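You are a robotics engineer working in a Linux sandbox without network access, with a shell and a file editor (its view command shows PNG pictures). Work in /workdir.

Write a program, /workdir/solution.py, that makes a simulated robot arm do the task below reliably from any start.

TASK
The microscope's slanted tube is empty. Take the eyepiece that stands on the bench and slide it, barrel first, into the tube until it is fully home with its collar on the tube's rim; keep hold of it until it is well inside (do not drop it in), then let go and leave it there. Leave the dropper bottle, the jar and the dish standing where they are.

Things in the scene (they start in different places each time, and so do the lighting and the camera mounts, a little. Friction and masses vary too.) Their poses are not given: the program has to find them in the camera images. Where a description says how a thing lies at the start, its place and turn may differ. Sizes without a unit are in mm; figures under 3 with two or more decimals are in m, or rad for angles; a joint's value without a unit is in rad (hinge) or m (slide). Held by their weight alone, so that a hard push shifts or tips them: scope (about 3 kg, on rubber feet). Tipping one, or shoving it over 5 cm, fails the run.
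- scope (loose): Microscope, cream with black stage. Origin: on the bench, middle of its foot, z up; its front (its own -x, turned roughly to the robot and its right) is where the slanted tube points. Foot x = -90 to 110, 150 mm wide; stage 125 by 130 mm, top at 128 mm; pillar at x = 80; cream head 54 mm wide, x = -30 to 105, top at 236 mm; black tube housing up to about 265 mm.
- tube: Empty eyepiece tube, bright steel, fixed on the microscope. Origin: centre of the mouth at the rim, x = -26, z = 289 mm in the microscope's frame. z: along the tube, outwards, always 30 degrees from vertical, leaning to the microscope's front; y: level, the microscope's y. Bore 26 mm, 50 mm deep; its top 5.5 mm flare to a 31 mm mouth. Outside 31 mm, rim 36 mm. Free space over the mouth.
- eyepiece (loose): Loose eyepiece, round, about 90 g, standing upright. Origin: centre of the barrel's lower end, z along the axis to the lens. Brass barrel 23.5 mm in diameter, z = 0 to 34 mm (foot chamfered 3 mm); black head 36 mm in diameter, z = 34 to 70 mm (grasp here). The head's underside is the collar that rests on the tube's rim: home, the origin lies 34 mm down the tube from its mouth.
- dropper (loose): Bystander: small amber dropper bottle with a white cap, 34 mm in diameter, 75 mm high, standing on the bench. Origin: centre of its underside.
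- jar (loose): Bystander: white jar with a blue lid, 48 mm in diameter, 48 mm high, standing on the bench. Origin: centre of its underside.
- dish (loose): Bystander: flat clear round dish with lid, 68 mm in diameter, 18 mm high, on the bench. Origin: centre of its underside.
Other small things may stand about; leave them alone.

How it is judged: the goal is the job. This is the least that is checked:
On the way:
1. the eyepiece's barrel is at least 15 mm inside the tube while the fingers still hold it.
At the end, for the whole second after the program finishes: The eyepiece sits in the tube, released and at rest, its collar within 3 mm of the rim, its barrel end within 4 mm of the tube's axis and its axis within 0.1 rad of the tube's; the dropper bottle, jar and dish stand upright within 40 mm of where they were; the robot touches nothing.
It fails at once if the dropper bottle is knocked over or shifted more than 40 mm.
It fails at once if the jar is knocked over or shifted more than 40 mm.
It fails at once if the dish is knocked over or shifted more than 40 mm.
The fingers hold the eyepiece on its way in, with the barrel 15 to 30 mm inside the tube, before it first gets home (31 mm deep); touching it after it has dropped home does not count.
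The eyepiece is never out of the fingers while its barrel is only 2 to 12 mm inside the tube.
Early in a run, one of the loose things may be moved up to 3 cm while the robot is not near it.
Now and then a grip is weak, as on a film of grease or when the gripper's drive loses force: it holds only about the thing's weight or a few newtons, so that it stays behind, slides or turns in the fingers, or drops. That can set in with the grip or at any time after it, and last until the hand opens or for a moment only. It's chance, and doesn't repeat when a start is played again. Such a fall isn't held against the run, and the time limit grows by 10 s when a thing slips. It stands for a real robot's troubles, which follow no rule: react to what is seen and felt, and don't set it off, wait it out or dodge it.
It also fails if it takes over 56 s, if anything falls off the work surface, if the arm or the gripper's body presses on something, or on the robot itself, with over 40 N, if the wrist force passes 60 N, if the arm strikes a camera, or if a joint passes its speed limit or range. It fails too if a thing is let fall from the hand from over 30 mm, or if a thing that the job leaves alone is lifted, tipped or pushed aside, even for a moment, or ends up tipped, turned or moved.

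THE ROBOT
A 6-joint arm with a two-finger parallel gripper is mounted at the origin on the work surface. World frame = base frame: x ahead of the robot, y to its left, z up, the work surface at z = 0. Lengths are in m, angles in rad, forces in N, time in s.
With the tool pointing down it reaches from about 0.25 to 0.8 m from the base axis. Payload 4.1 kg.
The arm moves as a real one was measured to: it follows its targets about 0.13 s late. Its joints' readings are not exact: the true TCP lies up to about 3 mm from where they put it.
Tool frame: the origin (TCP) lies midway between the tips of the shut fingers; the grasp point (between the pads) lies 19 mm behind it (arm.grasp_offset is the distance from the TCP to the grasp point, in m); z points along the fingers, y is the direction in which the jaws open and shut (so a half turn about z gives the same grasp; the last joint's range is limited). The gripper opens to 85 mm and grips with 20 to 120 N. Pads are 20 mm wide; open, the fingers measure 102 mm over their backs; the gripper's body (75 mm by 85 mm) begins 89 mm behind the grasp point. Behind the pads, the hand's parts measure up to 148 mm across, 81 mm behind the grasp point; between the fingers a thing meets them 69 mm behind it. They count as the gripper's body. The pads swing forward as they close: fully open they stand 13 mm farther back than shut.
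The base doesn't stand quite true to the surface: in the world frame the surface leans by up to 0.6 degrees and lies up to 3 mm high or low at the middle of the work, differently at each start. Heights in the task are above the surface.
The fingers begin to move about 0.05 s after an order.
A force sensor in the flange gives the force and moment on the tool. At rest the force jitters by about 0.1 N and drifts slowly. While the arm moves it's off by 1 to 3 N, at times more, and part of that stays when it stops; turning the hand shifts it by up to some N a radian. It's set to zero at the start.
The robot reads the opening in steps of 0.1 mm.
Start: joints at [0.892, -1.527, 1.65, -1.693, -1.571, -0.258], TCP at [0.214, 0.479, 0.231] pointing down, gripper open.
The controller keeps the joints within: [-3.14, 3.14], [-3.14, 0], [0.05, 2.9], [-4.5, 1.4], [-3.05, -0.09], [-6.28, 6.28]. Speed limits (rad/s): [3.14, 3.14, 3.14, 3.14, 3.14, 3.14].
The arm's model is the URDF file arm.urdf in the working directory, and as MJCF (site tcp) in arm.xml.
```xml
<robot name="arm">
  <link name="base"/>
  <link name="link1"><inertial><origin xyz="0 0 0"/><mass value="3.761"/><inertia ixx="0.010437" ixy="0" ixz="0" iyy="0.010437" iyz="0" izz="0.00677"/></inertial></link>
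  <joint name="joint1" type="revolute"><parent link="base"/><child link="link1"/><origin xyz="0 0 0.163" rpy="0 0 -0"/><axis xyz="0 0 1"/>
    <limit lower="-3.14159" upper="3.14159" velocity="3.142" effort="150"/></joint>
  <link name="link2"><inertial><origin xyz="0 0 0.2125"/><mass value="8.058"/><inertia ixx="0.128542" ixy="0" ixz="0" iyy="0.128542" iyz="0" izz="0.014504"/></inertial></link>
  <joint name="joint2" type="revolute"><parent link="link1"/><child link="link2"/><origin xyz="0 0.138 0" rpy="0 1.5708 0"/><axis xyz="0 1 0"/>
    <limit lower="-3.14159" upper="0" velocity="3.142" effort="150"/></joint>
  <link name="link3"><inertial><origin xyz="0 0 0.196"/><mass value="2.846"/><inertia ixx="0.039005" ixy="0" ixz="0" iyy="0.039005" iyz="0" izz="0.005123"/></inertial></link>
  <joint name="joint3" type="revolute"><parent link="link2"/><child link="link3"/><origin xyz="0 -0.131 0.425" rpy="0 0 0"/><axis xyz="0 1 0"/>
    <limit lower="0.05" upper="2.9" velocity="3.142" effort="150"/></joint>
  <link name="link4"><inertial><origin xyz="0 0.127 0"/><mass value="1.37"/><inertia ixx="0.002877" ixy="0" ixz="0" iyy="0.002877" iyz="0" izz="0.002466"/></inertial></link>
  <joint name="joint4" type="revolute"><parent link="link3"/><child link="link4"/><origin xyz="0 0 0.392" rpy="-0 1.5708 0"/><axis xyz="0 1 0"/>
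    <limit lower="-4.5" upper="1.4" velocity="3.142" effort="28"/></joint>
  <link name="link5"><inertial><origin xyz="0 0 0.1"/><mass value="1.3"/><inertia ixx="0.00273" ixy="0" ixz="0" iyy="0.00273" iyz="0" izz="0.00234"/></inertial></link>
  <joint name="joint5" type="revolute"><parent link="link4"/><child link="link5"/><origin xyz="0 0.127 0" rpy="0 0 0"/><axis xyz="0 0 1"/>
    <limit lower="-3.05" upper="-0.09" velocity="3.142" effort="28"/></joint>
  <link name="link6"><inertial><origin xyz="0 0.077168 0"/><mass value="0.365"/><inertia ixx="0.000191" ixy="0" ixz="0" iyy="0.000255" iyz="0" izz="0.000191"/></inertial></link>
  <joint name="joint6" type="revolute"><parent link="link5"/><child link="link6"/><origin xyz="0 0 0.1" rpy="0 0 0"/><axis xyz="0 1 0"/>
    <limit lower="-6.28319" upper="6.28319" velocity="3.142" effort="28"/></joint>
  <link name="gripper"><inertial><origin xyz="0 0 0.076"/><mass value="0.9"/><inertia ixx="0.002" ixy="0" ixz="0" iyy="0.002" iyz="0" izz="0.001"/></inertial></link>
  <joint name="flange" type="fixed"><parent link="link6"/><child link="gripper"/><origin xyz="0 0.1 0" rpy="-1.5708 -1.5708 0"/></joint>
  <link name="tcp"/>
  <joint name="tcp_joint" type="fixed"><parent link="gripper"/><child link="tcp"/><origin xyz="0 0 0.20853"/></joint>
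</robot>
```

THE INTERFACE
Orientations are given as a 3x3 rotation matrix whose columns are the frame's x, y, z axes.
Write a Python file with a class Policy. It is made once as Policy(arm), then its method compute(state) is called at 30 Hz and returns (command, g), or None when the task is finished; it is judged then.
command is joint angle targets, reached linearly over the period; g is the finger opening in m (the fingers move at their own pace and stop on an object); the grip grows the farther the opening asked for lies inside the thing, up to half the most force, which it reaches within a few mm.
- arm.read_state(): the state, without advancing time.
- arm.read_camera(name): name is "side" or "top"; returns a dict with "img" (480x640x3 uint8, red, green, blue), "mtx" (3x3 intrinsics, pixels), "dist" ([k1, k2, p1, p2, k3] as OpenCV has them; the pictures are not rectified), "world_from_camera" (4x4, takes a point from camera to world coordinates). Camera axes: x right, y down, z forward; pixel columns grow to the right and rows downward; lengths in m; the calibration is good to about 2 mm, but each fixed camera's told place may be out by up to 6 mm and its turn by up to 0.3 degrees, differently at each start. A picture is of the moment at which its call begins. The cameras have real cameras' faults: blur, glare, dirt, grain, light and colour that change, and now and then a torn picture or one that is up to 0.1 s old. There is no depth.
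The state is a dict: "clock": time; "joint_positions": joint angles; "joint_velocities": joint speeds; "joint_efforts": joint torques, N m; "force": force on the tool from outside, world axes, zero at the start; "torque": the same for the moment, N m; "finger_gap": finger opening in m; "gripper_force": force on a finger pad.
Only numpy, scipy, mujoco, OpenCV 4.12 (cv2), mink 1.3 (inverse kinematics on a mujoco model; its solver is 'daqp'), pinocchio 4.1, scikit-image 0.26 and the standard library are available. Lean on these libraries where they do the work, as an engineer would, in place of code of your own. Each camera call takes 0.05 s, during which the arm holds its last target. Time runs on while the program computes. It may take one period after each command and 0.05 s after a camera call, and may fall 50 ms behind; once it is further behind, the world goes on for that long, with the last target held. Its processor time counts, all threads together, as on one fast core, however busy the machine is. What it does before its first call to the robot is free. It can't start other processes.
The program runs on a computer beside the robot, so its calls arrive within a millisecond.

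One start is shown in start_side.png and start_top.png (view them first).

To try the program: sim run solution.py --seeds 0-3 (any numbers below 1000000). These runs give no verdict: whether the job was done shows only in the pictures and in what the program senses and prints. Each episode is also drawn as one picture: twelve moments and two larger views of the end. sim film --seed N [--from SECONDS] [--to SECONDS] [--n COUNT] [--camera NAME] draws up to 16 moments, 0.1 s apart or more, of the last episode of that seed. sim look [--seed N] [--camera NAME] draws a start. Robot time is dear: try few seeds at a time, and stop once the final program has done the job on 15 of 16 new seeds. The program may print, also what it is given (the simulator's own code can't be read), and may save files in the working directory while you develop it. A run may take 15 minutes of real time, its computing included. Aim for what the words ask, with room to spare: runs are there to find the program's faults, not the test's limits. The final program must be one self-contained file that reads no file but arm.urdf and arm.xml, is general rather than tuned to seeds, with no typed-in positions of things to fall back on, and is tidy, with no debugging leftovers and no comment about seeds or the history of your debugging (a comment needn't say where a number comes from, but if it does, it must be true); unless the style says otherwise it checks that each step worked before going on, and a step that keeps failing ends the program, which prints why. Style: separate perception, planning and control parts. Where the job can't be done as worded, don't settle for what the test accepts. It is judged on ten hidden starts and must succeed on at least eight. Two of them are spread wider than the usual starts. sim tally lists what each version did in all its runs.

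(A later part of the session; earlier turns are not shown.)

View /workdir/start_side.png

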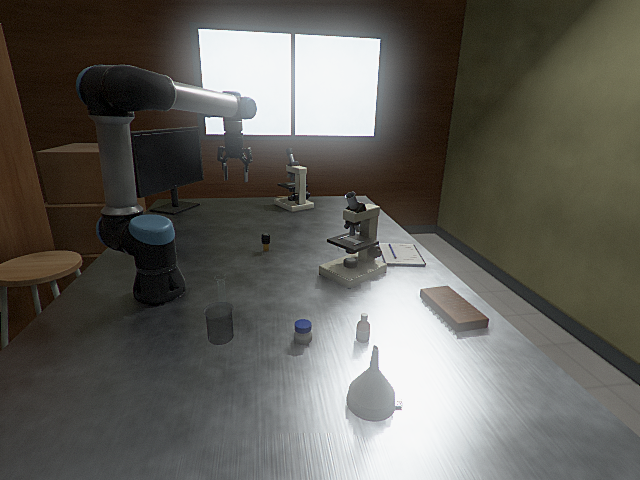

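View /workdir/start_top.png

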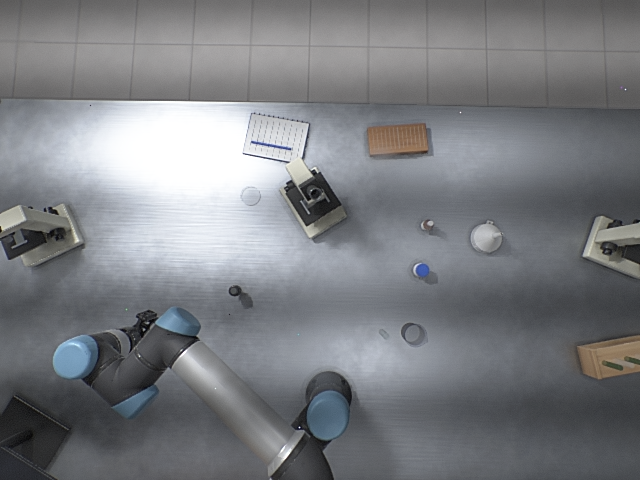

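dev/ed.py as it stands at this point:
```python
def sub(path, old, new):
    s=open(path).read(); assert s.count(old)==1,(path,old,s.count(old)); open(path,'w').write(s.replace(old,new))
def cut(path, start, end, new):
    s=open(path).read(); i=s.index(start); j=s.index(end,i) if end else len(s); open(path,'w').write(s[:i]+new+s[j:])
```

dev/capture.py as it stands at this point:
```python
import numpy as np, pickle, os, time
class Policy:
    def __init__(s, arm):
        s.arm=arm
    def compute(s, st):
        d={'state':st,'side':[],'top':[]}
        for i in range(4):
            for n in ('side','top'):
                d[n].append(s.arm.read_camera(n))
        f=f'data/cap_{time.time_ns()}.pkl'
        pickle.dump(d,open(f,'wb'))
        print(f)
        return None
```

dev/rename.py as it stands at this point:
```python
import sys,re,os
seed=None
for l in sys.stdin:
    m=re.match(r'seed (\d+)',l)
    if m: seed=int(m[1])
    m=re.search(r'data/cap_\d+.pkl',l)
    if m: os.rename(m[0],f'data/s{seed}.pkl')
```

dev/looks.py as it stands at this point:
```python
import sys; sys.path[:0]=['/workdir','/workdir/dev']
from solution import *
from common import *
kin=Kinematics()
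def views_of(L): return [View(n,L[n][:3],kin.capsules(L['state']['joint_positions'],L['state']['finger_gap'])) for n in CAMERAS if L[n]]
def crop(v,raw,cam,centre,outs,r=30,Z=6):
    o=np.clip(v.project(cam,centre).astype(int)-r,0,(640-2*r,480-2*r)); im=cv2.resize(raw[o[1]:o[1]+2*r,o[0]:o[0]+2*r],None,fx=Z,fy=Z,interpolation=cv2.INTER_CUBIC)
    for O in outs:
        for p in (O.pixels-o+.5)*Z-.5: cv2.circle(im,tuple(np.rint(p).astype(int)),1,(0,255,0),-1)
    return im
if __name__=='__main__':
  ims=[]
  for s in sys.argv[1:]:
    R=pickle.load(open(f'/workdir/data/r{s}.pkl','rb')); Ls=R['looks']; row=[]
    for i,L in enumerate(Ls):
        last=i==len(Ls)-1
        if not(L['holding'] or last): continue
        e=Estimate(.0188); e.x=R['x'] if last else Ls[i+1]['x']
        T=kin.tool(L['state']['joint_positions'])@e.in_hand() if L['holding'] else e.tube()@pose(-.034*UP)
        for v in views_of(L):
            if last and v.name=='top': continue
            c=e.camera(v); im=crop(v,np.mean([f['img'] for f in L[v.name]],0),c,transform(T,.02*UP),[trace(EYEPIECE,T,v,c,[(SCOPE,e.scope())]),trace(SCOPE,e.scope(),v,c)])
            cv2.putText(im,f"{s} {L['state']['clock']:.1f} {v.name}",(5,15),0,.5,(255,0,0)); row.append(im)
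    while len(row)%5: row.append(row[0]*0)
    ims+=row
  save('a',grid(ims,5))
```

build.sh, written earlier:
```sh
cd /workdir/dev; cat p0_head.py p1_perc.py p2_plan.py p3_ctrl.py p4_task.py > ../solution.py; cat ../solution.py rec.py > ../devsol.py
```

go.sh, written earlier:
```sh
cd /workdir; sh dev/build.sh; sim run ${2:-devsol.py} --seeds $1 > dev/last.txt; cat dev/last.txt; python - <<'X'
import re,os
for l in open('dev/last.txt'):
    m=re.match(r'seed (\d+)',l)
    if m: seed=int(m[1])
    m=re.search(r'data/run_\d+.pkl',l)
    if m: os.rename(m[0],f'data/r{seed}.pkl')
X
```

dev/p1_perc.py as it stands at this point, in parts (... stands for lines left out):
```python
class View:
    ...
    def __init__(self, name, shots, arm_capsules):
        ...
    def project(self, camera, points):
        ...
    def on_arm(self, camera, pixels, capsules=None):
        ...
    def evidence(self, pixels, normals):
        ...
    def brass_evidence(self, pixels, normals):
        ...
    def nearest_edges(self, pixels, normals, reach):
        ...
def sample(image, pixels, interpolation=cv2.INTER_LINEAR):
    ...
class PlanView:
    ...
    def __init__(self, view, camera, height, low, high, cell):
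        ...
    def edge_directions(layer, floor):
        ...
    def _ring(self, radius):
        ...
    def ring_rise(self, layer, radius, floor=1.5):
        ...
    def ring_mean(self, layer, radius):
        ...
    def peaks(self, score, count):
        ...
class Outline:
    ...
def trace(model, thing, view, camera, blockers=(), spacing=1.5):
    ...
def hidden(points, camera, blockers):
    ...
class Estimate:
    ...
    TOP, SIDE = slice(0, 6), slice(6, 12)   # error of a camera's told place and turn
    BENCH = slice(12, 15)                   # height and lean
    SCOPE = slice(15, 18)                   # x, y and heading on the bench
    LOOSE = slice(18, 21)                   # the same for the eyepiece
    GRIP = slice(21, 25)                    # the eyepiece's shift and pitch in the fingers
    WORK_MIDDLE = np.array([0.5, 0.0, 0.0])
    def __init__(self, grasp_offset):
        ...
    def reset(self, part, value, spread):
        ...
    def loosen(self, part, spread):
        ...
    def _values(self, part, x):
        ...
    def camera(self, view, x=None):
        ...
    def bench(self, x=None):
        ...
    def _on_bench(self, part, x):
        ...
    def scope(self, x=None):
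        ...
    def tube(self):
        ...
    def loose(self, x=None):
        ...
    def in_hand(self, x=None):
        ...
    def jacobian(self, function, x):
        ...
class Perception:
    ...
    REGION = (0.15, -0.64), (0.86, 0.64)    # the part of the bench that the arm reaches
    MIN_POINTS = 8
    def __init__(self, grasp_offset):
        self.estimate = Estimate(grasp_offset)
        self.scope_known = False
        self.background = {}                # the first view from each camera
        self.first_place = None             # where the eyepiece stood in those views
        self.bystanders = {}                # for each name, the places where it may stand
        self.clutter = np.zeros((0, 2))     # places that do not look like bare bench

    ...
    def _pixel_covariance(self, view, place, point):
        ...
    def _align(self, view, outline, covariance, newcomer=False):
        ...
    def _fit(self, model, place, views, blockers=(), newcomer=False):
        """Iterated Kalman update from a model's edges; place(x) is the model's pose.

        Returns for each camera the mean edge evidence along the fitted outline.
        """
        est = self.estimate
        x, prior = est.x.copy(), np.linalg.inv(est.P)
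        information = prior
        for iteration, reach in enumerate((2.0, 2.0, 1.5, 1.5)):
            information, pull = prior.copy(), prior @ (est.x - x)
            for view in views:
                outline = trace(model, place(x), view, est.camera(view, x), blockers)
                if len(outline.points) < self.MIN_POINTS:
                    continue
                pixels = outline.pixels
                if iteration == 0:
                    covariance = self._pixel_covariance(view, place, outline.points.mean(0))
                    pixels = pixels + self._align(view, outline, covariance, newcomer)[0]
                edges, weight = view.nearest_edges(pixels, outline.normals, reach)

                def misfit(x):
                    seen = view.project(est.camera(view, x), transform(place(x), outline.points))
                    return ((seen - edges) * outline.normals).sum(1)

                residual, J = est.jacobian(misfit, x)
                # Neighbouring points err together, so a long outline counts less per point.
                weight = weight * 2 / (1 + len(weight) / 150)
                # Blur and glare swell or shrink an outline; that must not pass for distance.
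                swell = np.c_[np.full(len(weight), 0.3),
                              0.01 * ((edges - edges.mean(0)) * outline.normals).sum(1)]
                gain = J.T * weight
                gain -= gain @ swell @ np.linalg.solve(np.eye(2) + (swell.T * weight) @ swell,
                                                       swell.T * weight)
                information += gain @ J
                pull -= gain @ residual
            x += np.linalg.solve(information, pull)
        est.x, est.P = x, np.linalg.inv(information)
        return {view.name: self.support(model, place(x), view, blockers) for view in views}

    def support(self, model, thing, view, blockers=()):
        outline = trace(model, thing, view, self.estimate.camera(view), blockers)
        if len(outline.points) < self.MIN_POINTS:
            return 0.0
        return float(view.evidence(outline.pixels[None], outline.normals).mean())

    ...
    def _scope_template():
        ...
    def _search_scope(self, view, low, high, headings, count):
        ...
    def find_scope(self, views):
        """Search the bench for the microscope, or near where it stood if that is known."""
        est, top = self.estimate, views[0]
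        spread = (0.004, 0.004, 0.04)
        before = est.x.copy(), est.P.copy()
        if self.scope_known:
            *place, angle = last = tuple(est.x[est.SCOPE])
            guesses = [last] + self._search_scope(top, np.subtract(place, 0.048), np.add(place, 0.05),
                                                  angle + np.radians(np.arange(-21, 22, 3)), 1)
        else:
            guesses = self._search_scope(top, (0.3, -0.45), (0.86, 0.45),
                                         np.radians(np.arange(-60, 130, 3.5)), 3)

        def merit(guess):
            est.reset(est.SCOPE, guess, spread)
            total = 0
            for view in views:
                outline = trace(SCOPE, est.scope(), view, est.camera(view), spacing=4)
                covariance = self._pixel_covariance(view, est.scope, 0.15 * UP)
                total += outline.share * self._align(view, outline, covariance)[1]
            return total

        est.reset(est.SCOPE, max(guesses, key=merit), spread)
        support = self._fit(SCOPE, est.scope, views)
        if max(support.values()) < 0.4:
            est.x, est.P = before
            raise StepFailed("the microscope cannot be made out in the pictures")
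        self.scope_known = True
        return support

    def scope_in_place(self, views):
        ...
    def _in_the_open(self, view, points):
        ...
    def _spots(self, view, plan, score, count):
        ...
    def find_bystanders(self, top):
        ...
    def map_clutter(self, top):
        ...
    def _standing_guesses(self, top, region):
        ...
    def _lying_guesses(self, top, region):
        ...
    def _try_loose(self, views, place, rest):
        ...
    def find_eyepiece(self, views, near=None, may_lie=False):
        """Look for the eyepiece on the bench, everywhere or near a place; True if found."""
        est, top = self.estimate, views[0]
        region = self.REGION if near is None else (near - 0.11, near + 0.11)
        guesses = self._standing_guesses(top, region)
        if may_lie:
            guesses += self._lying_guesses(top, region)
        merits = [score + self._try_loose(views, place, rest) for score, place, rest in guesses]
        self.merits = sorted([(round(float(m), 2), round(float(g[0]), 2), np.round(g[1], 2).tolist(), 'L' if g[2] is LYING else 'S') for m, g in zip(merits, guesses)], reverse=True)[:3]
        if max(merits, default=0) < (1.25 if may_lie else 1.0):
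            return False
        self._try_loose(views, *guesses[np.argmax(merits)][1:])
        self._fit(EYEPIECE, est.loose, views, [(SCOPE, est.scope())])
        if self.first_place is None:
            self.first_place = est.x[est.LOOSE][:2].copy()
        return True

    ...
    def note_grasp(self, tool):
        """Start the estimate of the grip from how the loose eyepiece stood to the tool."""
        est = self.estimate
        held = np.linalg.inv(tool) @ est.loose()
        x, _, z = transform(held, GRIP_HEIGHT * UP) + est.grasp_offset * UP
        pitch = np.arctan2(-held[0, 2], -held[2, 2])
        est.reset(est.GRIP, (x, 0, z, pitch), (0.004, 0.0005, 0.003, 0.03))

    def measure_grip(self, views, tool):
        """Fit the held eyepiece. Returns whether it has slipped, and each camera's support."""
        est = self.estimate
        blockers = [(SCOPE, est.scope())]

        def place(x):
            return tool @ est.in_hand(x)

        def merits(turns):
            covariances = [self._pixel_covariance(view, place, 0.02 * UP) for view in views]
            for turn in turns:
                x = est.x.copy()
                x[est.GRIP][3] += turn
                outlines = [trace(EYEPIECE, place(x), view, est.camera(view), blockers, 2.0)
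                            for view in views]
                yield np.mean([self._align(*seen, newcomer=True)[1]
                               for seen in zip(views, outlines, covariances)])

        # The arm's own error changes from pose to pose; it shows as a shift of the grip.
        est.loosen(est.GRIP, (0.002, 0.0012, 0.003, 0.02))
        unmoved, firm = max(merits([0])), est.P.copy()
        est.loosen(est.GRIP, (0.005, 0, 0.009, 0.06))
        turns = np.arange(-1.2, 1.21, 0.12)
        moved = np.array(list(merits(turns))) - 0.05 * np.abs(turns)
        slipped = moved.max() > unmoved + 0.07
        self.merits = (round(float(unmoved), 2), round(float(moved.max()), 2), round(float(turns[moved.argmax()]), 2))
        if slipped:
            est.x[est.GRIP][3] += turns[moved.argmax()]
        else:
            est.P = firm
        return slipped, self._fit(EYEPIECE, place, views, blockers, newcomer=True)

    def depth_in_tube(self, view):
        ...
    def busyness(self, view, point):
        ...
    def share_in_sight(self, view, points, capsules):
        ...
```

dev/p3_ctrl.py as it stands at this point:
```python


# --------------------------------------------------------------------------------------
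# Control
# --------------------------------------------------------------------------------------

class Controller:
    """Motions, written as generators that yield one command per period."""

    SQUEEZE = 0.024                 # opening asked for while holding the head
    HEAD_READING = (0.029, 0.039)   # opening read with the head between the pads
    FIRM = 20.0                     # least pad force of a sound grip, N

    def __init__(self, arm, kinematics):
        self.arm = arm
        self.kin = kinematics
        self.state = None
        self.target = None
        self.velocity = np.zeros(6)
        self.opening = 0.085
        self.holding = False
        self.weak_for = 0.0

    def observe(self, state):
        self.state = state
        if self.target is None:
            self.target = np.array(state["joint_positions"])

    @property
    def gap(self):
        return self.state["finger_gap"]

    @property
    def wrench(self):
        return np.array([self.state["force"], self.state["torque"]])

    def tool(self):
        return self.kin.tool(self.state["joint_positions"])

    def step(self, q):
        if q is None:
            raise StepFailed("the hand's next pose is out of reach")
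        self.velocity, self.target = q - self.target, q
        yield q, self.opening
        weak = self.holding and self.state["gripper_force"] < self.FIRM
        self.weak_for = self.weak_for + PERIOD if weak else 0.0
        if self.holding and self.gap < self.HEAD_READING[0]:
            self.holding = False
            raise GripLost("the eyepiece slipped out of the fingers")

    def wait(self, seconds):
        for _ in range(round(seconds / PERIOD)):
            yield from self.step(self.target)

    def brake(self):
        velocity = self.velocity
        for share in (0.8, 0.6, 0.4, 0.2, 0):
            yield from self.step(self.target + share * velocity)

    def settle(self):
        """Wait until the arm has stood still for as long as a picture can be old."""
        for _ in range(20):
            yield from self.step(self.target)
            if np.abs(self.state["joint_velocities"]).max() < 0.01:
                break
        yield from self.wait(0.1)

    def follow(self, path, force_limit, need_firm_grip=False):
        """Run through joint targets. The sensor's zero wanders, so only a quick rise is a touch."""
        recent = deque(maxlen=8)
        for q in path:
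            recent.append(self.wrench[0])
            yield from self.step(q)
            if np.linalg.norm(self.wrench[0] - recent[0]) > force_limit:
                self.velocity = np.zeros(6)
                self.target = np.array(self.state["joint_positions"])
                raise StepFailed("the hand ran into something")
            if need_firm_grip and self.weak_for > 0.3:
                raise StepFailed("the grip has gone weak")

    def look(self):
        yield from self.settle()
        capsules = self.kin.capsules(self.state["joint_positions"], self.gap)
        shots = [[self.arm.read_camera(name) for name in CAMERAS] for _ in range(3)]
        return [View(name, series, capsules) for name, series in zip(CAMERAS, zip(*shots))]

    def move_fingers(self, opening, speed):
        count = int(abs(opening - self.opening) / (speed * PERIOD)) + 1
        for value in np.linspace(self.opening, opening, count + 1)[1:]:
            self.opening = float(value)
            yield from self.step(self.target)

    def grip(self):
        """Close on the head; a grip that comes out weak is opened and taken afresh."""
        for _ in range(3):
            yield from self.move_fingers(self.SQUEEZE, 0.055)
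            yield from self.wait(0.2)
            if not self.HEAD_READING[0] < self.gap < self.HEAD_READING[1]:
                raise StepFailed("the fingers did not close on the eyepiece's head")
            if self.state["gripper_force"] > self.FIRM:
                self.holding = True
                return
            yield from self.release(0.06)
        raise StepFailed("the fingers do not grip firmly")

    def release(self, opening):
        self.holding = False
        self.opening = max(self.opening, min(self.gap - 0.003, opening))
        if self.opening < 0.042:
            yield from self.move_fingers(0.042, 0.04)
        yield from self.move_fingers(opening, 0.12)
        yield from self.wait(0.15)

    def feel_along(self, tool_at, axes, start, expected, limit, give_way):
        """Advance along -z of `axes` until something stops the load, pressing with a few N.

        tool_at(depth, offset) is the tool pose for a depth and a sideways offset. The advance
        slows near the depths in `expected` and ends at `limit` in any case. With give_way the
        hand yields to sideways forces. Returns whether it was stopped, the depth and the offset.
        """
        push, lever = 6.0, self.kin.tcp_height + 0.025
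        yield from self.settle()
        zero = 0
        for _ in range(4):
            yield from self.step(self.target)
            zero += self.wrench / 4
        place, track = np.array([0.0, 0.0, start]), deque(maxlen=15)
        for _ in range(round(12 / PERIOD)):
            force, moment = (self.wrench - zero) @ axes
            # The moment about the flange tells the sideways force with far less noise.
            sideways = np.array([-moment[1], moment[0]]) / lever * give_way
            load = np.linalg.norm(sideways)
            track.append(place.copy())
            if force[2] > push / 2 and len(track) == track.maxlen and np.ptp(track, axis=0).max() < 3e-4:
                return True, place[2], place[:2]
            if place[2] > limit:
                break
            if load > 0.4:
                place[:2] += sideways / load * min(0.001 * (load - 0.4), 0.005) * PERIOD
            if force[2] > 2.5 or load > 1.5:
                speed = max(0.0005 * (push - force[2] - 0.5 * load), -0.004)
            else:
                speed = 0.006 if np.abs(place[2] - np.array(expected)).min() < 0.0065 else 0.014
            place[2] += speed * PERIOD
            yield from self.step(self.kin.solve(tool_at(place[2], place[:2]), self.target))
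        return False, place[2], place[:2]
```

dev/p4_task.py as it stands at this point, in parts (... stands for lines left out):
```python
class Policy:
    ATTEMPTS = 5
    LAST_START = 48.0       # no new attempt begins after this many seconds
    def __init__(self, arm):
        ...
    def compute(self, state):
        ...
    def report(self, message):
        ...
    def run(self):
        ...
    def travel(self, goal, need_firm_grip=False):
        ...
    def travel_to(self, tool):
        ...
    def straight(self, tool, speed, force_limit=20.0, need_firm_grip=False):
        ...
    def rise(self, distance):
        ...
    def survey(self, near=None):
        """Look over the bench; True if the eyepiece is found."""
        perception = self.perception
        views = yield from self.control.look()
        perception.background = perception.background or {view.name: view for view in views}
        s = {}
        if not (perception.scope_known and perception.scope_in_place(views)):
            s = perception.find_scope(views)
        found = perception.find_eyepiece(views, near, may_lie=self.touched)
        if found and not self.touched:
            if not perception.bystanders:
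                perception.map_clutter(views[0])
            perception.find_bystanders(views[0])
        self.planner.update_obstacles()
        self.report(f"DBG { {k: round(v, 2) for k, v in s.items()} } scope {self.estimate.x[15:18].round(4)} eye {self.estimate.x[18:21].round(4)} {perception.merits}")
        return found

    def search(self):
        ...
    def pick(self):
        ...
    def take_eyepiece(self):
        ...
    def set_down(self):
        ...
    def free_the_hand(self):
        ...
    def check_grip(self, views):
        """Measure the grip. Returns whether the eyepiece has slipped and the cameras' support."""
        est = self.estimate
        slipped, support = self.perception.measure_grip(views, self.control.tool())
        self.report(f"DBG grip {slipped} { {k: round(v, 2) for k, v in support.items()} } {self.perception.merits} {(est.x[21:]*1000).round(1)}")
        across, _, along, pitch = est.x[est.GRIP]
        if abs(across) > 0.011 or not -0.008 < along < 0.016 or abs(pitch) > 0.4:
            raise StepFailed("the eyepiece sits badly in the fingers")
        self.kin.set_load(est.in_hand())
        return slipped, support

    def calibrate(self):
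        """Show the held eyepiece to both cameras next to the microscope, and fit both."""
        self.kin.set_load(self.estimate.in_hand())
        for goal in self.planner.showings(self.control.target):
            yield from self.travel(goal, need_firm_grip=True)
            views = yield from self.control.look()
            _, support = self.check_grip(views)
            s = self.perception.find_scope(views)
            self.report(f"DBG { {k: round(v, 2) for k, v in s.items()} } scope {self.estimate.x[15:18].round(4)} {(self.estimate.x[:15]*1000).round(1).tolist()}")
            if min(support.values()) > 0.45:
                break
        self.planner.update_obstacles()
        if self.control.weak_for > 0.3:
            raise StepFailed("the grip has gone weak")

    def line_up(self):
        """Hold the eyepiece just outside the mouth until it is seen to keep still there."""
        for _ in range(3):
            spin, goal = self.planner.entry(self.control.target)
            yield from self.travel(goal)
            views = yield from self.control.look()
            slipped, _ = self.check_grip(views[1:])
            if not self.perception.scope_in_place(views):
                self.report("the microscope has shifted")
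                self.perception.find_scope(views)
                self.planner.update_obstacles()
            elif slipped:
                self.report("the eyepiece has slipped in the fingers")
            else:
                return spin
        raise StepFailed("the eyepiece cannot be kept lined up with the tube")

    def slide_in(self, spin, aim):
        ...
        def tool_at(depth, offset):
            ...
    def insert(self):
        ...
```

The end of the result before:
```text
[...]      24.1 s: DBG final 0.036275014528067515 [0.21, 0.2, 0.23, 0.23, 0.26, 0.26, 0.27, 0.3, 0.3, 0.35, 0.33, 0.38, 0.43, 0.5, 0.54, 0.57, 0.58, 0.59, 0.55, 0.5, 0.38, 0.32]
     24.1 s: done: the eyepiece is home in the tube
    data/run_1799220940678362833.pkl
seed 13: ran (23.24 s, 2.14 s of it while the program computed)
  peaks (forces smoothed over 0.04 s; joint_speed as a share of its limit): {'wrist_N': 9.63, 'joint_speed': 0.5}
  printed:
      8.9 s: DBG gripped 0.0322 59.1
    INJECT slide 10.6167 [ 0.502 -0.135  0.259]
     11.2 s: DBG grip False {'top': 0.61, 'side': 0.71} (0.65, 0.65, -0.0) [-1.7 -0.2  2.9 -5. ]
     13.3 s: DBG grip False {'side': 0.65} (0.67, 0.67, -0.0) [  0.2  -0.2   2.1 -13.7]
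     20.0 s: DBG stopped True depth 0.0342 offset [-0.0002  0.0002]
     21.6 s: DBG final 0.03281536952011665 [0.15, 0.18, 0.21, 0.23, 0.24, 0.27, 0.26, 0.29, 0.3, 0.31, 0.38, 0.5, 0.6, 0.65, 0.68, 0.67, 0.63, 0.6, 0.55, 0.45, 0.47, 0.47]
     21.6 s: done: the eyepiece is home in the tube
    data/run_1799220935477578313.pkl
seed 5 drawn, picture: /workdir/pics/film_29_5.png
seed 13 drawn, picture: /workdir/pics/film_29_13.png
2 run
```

```bash
cd /workdir; python - <<'E'
import pickle
for s,t in ((5,12.875),(13,10.61)):
    L=pickle.load(open(f'data/r{s}.pkl','rb'))['log']
    print([(round(l[0]['finger_gap']*1e3,1),round(l[0]['gripper_force'],1)) for l in L if t<l[0]['clock']<t+.45])
    i=[k for k,l in enumerate(L) if l[0]['gripper_force']>50][-1]
    print([(round(l[1][1]*1e3,1),round(l[0]['finger_gap']*1e3,1),round(l[0]['gripper_force'],1)) for l in L[i-3:i+8]])
E
```

```text
[(32.0, 59.7), (33.6, 35.4), (34.5, 18.3), (34.5, 16.7), (34.5, 16.6), (34.5, 16.6), (34.5, 16.6), (34.5, 16.6), (33.6, 33.3), (31.9, 62.0), (31.9, 62.1), (31.9, 62.1), (31.9, 62.1)]
[(30.2, 31.9, 62.8), (31.5, 31.9, 62.8), (32.8, 31.9, 62.8), (34.1, 31.9, 62.8), (35.4, 32.7, 49.5), (36.8, 33.8, 29.7), (38.1, 35.0, 9.6), (39.4, 36.3, 0.0), (40.7, 37.6, 0.0), (42.0, 38.9, 0.0), (45.6, 40.2, 0.0)]
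[(32.1, 59.8), (32.1, 59.8), (33.6, 35.9), (34.5, 20.9), (34.5, 19.7), (34.6, 19.6), (34.6, 19.6), (34.6, 19.6), (34.6, 19.6), (34.6, 19.6), (34.6, 19.6), (33.6, 35.1), (32.0, 62.0), (32.0, 62.0)]
[(30.3, 32.0, 62.5), (31.6, 32.0, 62.5), (32.9, 32.0, 62.5), (34.2, 32.0, 62.5), (35.5, 32.7, 49.5), (36.8, 33.9, 30.2), (38.1, 35.1, 12.2), (39.4, 36.3, 0.0), (40.7, 37.6, 0.2), (42.0, 38.9, 0.0), (45.6, 40.2, 0.0)]
```

```bash
cd /workdir; cat > dev/inj_slide.py <<'E'
_B2=Policy
class Policy(_B2):
    t0=None; g=0.0350; over=False
    def compute(s,st):
        F=st['gripper_force']; k=s.estimate.x[16]
        lasting=k<0.03
        active=s.t0 is not None and not s.over
        r=super().compute(dict(st,gripper_force=60.0) if active else st)
        if r is None: return r
        if s.t0 is None and s.control.holding and s.control.tool()[2,3]>0.06: s.t0=st['clock']; print('INJECT weak',s.t0,lasting)
        if active:
            if r[1]>0.036 or not s.control.holding or (not lasting and st['clock']>s.t0+2.6): s.over=True; print('INJECT over',st['clock'],F,s.g); return r
            if st['clock']>s.t0+0.2: s.g+=np.clip((F-FT)/17000*0.25,-3e-5,1e-4)
            return r[0],s.g
        return r
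FT=1.2
E
cat devsol.py dev/inj_slide.py > devslide.py; sh dev/go.sh 5,13 devslide.py
```

```text
seed 5: stopped at 48.05 s: the program stopped with an error, or used up its computing time (48.05 s, 6.38 s of it while the program computed)
  peaks (forces smoothed over 0.04 s; joint_speed as a share of its limit): {'wrist_N': 7.36, 'joint_speed': 0.44}
  printed:
    Traceback (most recent call last):
      File "/workdir/devslide.py", line 1554, in compute
        r=super().compute(dict(st,gripper_force=60.0) if active else st)
      File "/workdir/devslide.py", line 1544, in compute
        _pk.dump(dict(log=s.log,looks=s.looks,x=s.estimate.x,P=s.estimate.P),open(f,'wb')); print(f); return None
        ~~~~~~~~^^^^^^^^^^^^^^^^^^^^^^^^^^^^^^^^^^^^^^^^^^^^^^^^^^^^^^^^^^^^^^^^^^^^^^^^^^
    OSError: [Errno 27] File too large
      0.1 s: DBG {'top': 0.75, 'side': 0.66} scope [ 0.6225 -0.0365  0.5263] eye [ 0.6734 -0.2334 -0.0198] [(2.09, 1.14, [0.67, -0.23, 0.0], 'S'), (0.76, 0.53, [0.21, -0.24, 0.0], 'S'), (0.49, 0.6, [0.5, -0.54, 0.0], 'S')]
      4.6 s: DBG {} scope [ 0.6223 -0.0365  0.5265] eye [ 0.6919 -0.2477 -0.0387] [(2.13, 1.2, [0.69, -0.25, 0.0], 'S'), (0.56, 0.35, [0.7, -0.23, 0.0], 'S'), (0.47, 0.35, [0.67, -0.26, 0.0], 'S')]
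      6.4 s: DBG {} scope [ 0.6218 -0.0365  0.5266] eye [ 0.6914 -0.2478 -0.033 ] [(2.08, 1.19, [0.69, -0.25, 0.0], 'S'), (0.48, 0.37, [0.67, -0.26, 0.0], 'S'), (0.22, 0.28, [0.71, -0.23, 0.0], 'S')]
     10.5 s: DBG gripped 0.0321 59.8
    INJECT weak 11.0 True
     13.4 s: DBG grip False {'top': 0.08, 'side': 0.26} (0.1, 0.14, -0.24) [ 0.1 -0.2 -2.8 -8.2]
     13.4 s: DBG {'top': 0.76, 'side': 0.68} scope [ 0.6221 -0.0372  0.5259] [2.0, 0.8, -3.0, -1.4, 0.6, -0.8, -0.7, 1.7, 3.6, -3.1, 0.7, -0.5, -1.0, 5.7, 0.1]
     15.2 s: DBG grip True {'top': 0.04, 'side': 0.3} (0.07, 0.16, -0.36) [-9.500e+00 -1.000e-01 -1.010e+01 -3.295e+02]
     15.2 s: attempt 1 failed: the eyepiece sits badly in the fingers
     17.5 s: DBG setdown True {'top': 0.0, 'side': 0.28438909186275574} (0.03, 0.28, 0.72) [-20.   -0.5 -21.3 379.6] at [ 0.5   -0.36  -0.003]
     19.6 s: DBG setdown True {'top': 0.0, 'side': 0.4158642699837659} (0.25, 0.35, 0.12) [-1.240e+01  1.000e-01 -2.290e+01  5.289e+02] at [ 0.5   -0.36  -0.004]
     21.2 s: DBG setdown False {'top': 0.13000567650585776, 'side': 0.37385393540835704} (0.35, 0.38, -0.0) [-1.050e+01  2.000e-01 -2.530e+01  5.173e+02] at [ 0.5   -0.36  -0.003]
    INJECT over 25.6083 0.0 0.030195913798518804
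     27.3 s: DBG {} scope [ 0.622  -0.0372  0.5259] eye [ 0.6694 -0.2622 -0.0042] [(2.13, 1.16, [0.67, -0.26, 0.0], 'S'), (0.87, 1.01, [0.85, 0.27, 1.57], 'L'), (0.78, 0.97, [0.8, -0.28, 2.36], 'L')]
     30.4 s: DBG {} scope [ 0.6217 -0.0372  0.526 ] eye [ 0.6692 -0.2623  0.0017] [(2.09, 1.16, [0.67, -0.26, 0.0], 'S'), (0.87, 0.87, [0.68, -0.27, 5.5], 'L'), (0.71, 0.7, [0.64, -0.3, 4.19], 'L')]
     34.4 s: DBG gripped 0.0321 59.6
     37.2 s: DBG grip False {'top': 0.66, 'side': 0.78} (0.68, 0.69, -0.0) [-0.3  2.1 -0.5 17.5]
     37.2 s: DBG {'top': 0.76, 'side': 0.67} scope [ 0.6219 -0.036   0.5256] [0.0, 1.1, -3.4, -1.5, 1.2, -0.4, -1.3, 1.1, 5.0, -3.7, 0.8, -0.5, -1.5, 5.2, 0.0]
     39.3 s: DBG grip False {'side': 0.79} (0.79, 0.79, -0.0) [ 0.7  2.5  0.9 22.7]
     46.1 s: DBG stopped True depth 0.0358 offset [-0.0002  0.0001]
     47.8 s: DBG final 0.03672658677335572 [0.19, 0.2, 0.22, 0.24, 0.24, 0.25, 0.27, 0.31, 0.28, 0.33, 0.35, 0.38, 0.42, 0.47, 0.53, 0.56, 0.58, 0.6, 0.55, 0.52, 0.41, 0.33]
     47.8 s: done: the eyepiece is home in the tube
seed 13: ran (22.97 s, 1.88 s of it while the program computed)
  peaks (forces smoothed over 0.04 s; joint_speed as a share of its limit): {'wrist_N': 9.7, 'joint_speed': 0.5}
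  printed:
      0.1 s: DBG {'top': 0.6, 'side': 0.62} scope [0.5838 0.0583 0.5075] eye [ 0.4854 -0.1305 -0.0213] [(1.83, 1.09, [0.49, -0.13, 0.0], 'S'), (0.62, 0.54, [0.69, 0.05, 0.0], 'S'), (0.42, 0.49, [0.64, 0.0, 0.0], 'S')]
      4.4 s: DBG {'top': 0.6, 'side': 0.63} scope [0.5978 0.0379 0.5067] eye [ 0.4851 -0.1306 -0.0294] [(1.71, 1.08, [0.49, -0.13, 0.0], 'S'), (0.34, 0.4, [0.48, -0.17, 0.0], 'S'), (0.33, 0.38, [0.46, -0.17, 0.0], 'S')]
      8.6 s: DBG gripped 0.0322 59.1
    INJECT weak 9.0667 False
     10.9 s: DBG grip False {'top': 0.62, 'side': 0.7} (0.65, 0.66, -0.0) [-1.7 -0.4  2.4 -8.1]
     10.9 s: DBG {'top': 0.61, 'side': 0.61} scope [0.5977 0.0374 0.5077] [1.3, 0.0, -1.5, -1.8, -1.1, -0.9, 0.6, -0.4, 1.6, -0.5, 2.8, -3.2, 0.3, 0.2, 4.4]
    INJECT over 11.6917 1.2005059663298696 0.035984700392602334
     13.0 s: DBG grip False {'side': 0.63} (0.66, 0.67, -0.0) [  0.4  -0.3   2.1 -18. ]
     19.7 s: DBG stopped True depth 0.0343 offset [-0.0003  0.0002]
     21.4 s: DBG final 0.032808571136255016 [0.15, 0.18, 0.21, 0.23, 0.25, 0.26, 0.26, 0.29, 0.3, 0.32, 0.38, 0.5, 0.6, 0.64, 0.67, 0.66, 0.63, 0.6, 0.54, 0.46, 0.47, 0.47]
     21.4 s: done: the eyepiece is home in the tube
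    data/run_1799220995462578767.pkl
seed 5 drawn, picture: /workdir/pics/film_31_5.png
seed 13 drawn, picture: /workdir/pics/film_31_13.png
2 run
```

```bash
cd /workdir/dev; python - <<'E'
from ed import *
p='p1_perc.py'
sub(p,'''        """Fit the held eyepiece. Returns whether it has slipped, and each camera's support."""''','''        """Fit the held eyepiece. Returns whether it has slipped, and its worst support in a
        camera, which is 0 if the eyepiece is not seen at all."""''')
sub(p,'''        slipped = moved.max() > unmoved + 0.07
''','''        slipped = moved.max() > max(unmoved + 0.07, 0.35)
''')
sub(p,'''        return slipped, self._fit(EYEPIECE, place, views, blockers, newcomer=True)
''','''        if not slipped and unmoved < 0.22:
            return False, 0.0
        return slipped, min(self._fit(EYEPIECE, place, views, blockers, newcomer=True))
''')
sub(p,'''                yield np.mean([self._align(*seen, newcomer=True)[1]
                               for seen in zip(views, outlines, covariances)])
''','''                yield np.mean([self._align(view, outline, covariance, newcomer=True)[1]
                               for view, outline, covariance in zip(views, outlines, covariances)
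                               if len(outline.points) >= self.MIN_POINTS] or [0.0])
''')
sub(p,'return {view.name: self.support(model, place(x), view, blockers) for view in views}','return [self._support(model, place(x), view, blockers) for view in views]')
sub(p,'def support(','def _support(')
sub(p,'''        support = self._fit(SCOPE, est.scope, views)
        if max(support.values()) < 0.4:''','''        if max(self._fit(SCOPE, est.scope, views)) < 0.4:''')
sub(p,'''        self.scope_known = True
        return support
''','''        self.scope_known = True
''')
sub(p,'''        if self.first_place is None:
            self.first_place = est.x[est.LOOSE][:2].copy()
''','')
sub(p,'''        held = np.linalg.inv(tool) @ est.loose()
''','''        if self.first_place is None:
            self.first_place = est.x[est.LOOSE][:2].copy()
        held = np.linalg.inv(tool) @ est.loose()
''')
sub(p,'# where the eyepiece stood in those views','# where the eyepiece was first gripped')
sub('p3_ctrl.py','speed = 0.006 if','speed = 0.008 if'); sub('p3_ctrl.py','else 0.014','else 0.018')
p='p4_task.py'
sub(p,'''        s = {}
''','')
sub(p,'s = perception.find_scope(views)','perception.find_scope(views)')
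sub(p,'DBG { {k: round(v, 2) for k, v in s.items()} } scope {self.estimate.x[15:18].round(4)} eye','DBG scope {self.estimate.x[15:18].round(4)} eye')
sub(p,'s = self.perception.find_scope(views)','self.perception.find_scope(views)')
sub(p,'DBG { {k: round(v, 2) for k, v in s.items()} } scope','DBG scope')
sub(p,'{ {k: round(v, 2) for k, v in support.items()} }','{support:.2f}')
sub(p,'if min(support.values()) > 0.45:','if support > 0.45:')
sub(p,'''        across, _, along, pitch''','''        if support == 0 and self.control.state["gripper_force"] < 0.3:
            self.control.holding = False
            raise GripLost("the eyepiece is neither seen nor felt in the fingers")
        across, _, along, pitch''')
sub('rec.py','looks=s.looks,','looks=s.looks[:1]+s.looks[1:][-8:],')
E
sh build.sh; cd ..; sim run dev/capture.py --seeds 100-131 | python dev/rename.py
cat > dev/t6.py <<'E'
from looks import *
ims=[]
for s in range(int(sys.argv[1]),int(sys.argv[2])):
    d=load(s); P=Perception(.0188); q=d['state']['joint_positions']; e=P.estimate
    V=[View(n,d[n][:3],kin.capsules(q,.085)) for n in CAMERAS]; P.background={v.name:v for v in V}
    P.find_scope(V); ok=P.find_eyepiece(V); P.find_bystanders(V[0]); inp=P.scope_in_place(V)
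    print(s,ok,inp,[f[1] for f in P.fits],e.x[15:20].round(2),[m[:2] for m in P.merits[:2]],len(P.bystanders['dropper']),len(P.bystanders['jar']))
    v=V[0]; c=e.camera(v); im=v.image.copy()
    for p in trace(SCOPE,e.scope(),v,c,spacing=3).pixels: im[int(p[1]+.5),int(p[0]+.5)]=(0,255,0)
    for L,col,r in (([e.x[18:20]],(0,255,0),11),(P.bystanders['dropper'],(255,0,0),11),(P.bystanders['jar'],(0,0,255),12),(P.bystanders['dish'],(255,255,0),15)):
        for p in L: cv2.circle(im,tuple(v.project(c,np.array([*p,.04])).astype(int).tolist()),r,col)
    ims.append(im[110:370,140:520])
save(sys.argv[3],cv2.resize(grid(ims,4),None,fx=1.25,fy=1.25))
E
python dev/t6.py 100 116 a > dev/o1.txt & python dev/t6.py 116 132 b > dev/o2.txt; wait; cat dev/o[12].txt
```

View /workdir/pics/a.png

View /workdir/pics/b.png

```text
100 True True [0.75, 0.59] [0.54 0.01 0.34 0.57 0.29] [(1.44, 1.04), (0.6, 0.53)] 1 1
101 True True [0.7, 0.6] [ 0.64 -0.01  0.78  0.62  0.28] [(2.02, 1.16), (1.08, 0.58)] 1 1
102 True True [0.64, 0.62] [ 0.59  0.13  0.54  0.53 -0.34] [(2.28, 1.31), (0.67, 0.57)] 1 1
103 True True [0.72, 0.58] [ 0.47  0.01  0.99  0.49 -0.44] [(1.94, 1.18), (0.82, 0.68)] 1 1
104 True True [0.74, 0.64] [ 0.61 -0.02  0.41  0.34  0.29] [(2.45, 1.41), (0.99, 0.44)] 1 1
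105 True True [0.73, 0.61] [0.59 0.11 0.7  0.4  0.24] [(2.15, 1.13), (0.55, 0.54)] 1 1
106 True True [0.67, 0.62] [ 0.58 -0.1   0.67  0.52 -0.36] [(2.19, 1.27), (0.48, 0.61)] 1 1
107 True True [0.68, 0.54] [ 0.64 -0.1   0.89  0.65  0.19] [(1.83, 1.14), (0.79, 0.6)] 1 1
108 True True [0.64, 0.62] [ 0.6   0.09  0.58  0.46 -0.18] [(2.41, 1.36), (0.84, 0.52)] 1 1
109 True True [0.69, 0.68] [0.55 0.04 0.57 0.52 0.29] [(2.27, 1.38), (0.89, 0.57)] 1 1
110 True True [0.72, 0.65] [0.54 0.08 0.7  0.56 0.39] [(1.65, 1.12), (0.8, 0.51)] 1 1
111 True True [0.73, 0.57] [ 0.56  0.05  0.83  0.35 -0.4 ] [(2.15, 1.3), (1.07, 0.68)] 1 1
112 True True [0.67, 0.57] [ 0.61  0.06  0.32  0.41 -0.27] [(2.35, 1.33), (0.64, 0.54)] 1 1
113 True True [0.75, 0.62] [ 0.62 -0.12  0.79  0.65 -0.3 ] [(2.08, 1.39), (0.76, 0.62)] 1 1
114 True True [0.68, 0.69] [ 0.62 -0.08  0.87  0.59 -0.38] [(2.03, 1.17), (0.94, 0.55)] 1 1
115 True True [0.71, 0.58] [0.57 0.02 0.96 0.42 0.14] [(2.06, 1.12), (0.74, 0.52)] 1 1
116 True True [0.69, 0.63] [ 0.58 -0.02  1.06  0.56  0.29] [(2.0, 1.11), (0.54, 0.53)] 2 1
117 True True [0.7, 0.63] [ 0.6   0.02  0.59  0.49 -0.28] [(2.33, 1.31), (0.57, 0.48)] 1 1
118 True True [0.72, 0.66] [ 0.55  0.15  0.48  0.6  -0.27] [(2.35, 1.42), (1.14, 0.6)] 1 1
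119 True True [0.8, 0.63] [ 0.68 -0.04  0.42  0.49  0.24] [(2.12, 1.39), (0.75, 0.51)] 1 1
120 True True [0.71, 0.6] [ 0.55  0.04  0.83  0.57 -0.29] [(2.25, 1.35), (0.89, 0.53)] 1 1
121 True True [0.73, 0.6] [ 0.57  0.    0.77  0.44 -0.28] [(2.4, 1.47), (0.37, 0.51)] 1 1
122 True True [0.68, 0.61] [ 0.6  -0.08  0.47  0.4   0.35] [(2.15, 1.2), (0.6, 0.51)] 1 1
123 True True [0.61, 0.59] [0.56 0.04 0.45 0.61 0.36] [(1.7, 1.07), (0.65, 0.56)] 1 1
124 True True [0.73, 0.63] [ 0.68 -0.03  0.9   0.37  0.28] [(2.39, 1.44), (0.76, 0.49)] 1 1
125 True True [0.66, 0.63] [ 0.69 -0.06  0.45  0.39  0.38] [(2.2, 1.26), (1.05, 0.64)] 1 1
126 True True [0.73, 0.49] [0.5  0.12 1.09 0.39 0.35] [(2.22, 1.38), (0.82, 0.8)] 1 1
127 True True [0.59, 0.57] [ 0.52 -0.12  1.03  0.35 -0.3 ] [(2.02, 1.25), (0.83, 0.69)] 2 1
128 True True [0.73, 0.6] [0.6  0.1  0.63 0.63 0.27] [(1.54, 1.17), (0.52, 0.53)] 1 1
129 True True [0.73, 0.58] [ 0.51 -0.05  1.02  0.44  0.44] [(1.84, 1.07), (0.83, 0.54)] 1 1
130 True True [0.69, 0.65] [ 0.53  0.06  0.63  0.48 -0.31] [(2.27, 1.27), (1.15, 0.68)] 1 1
131 True True [0.69, 0.67] [0.53 0.04 0.42 0.5  0.32] [(1.85, 1.15), (0.71, 0.57)] 1 1
```

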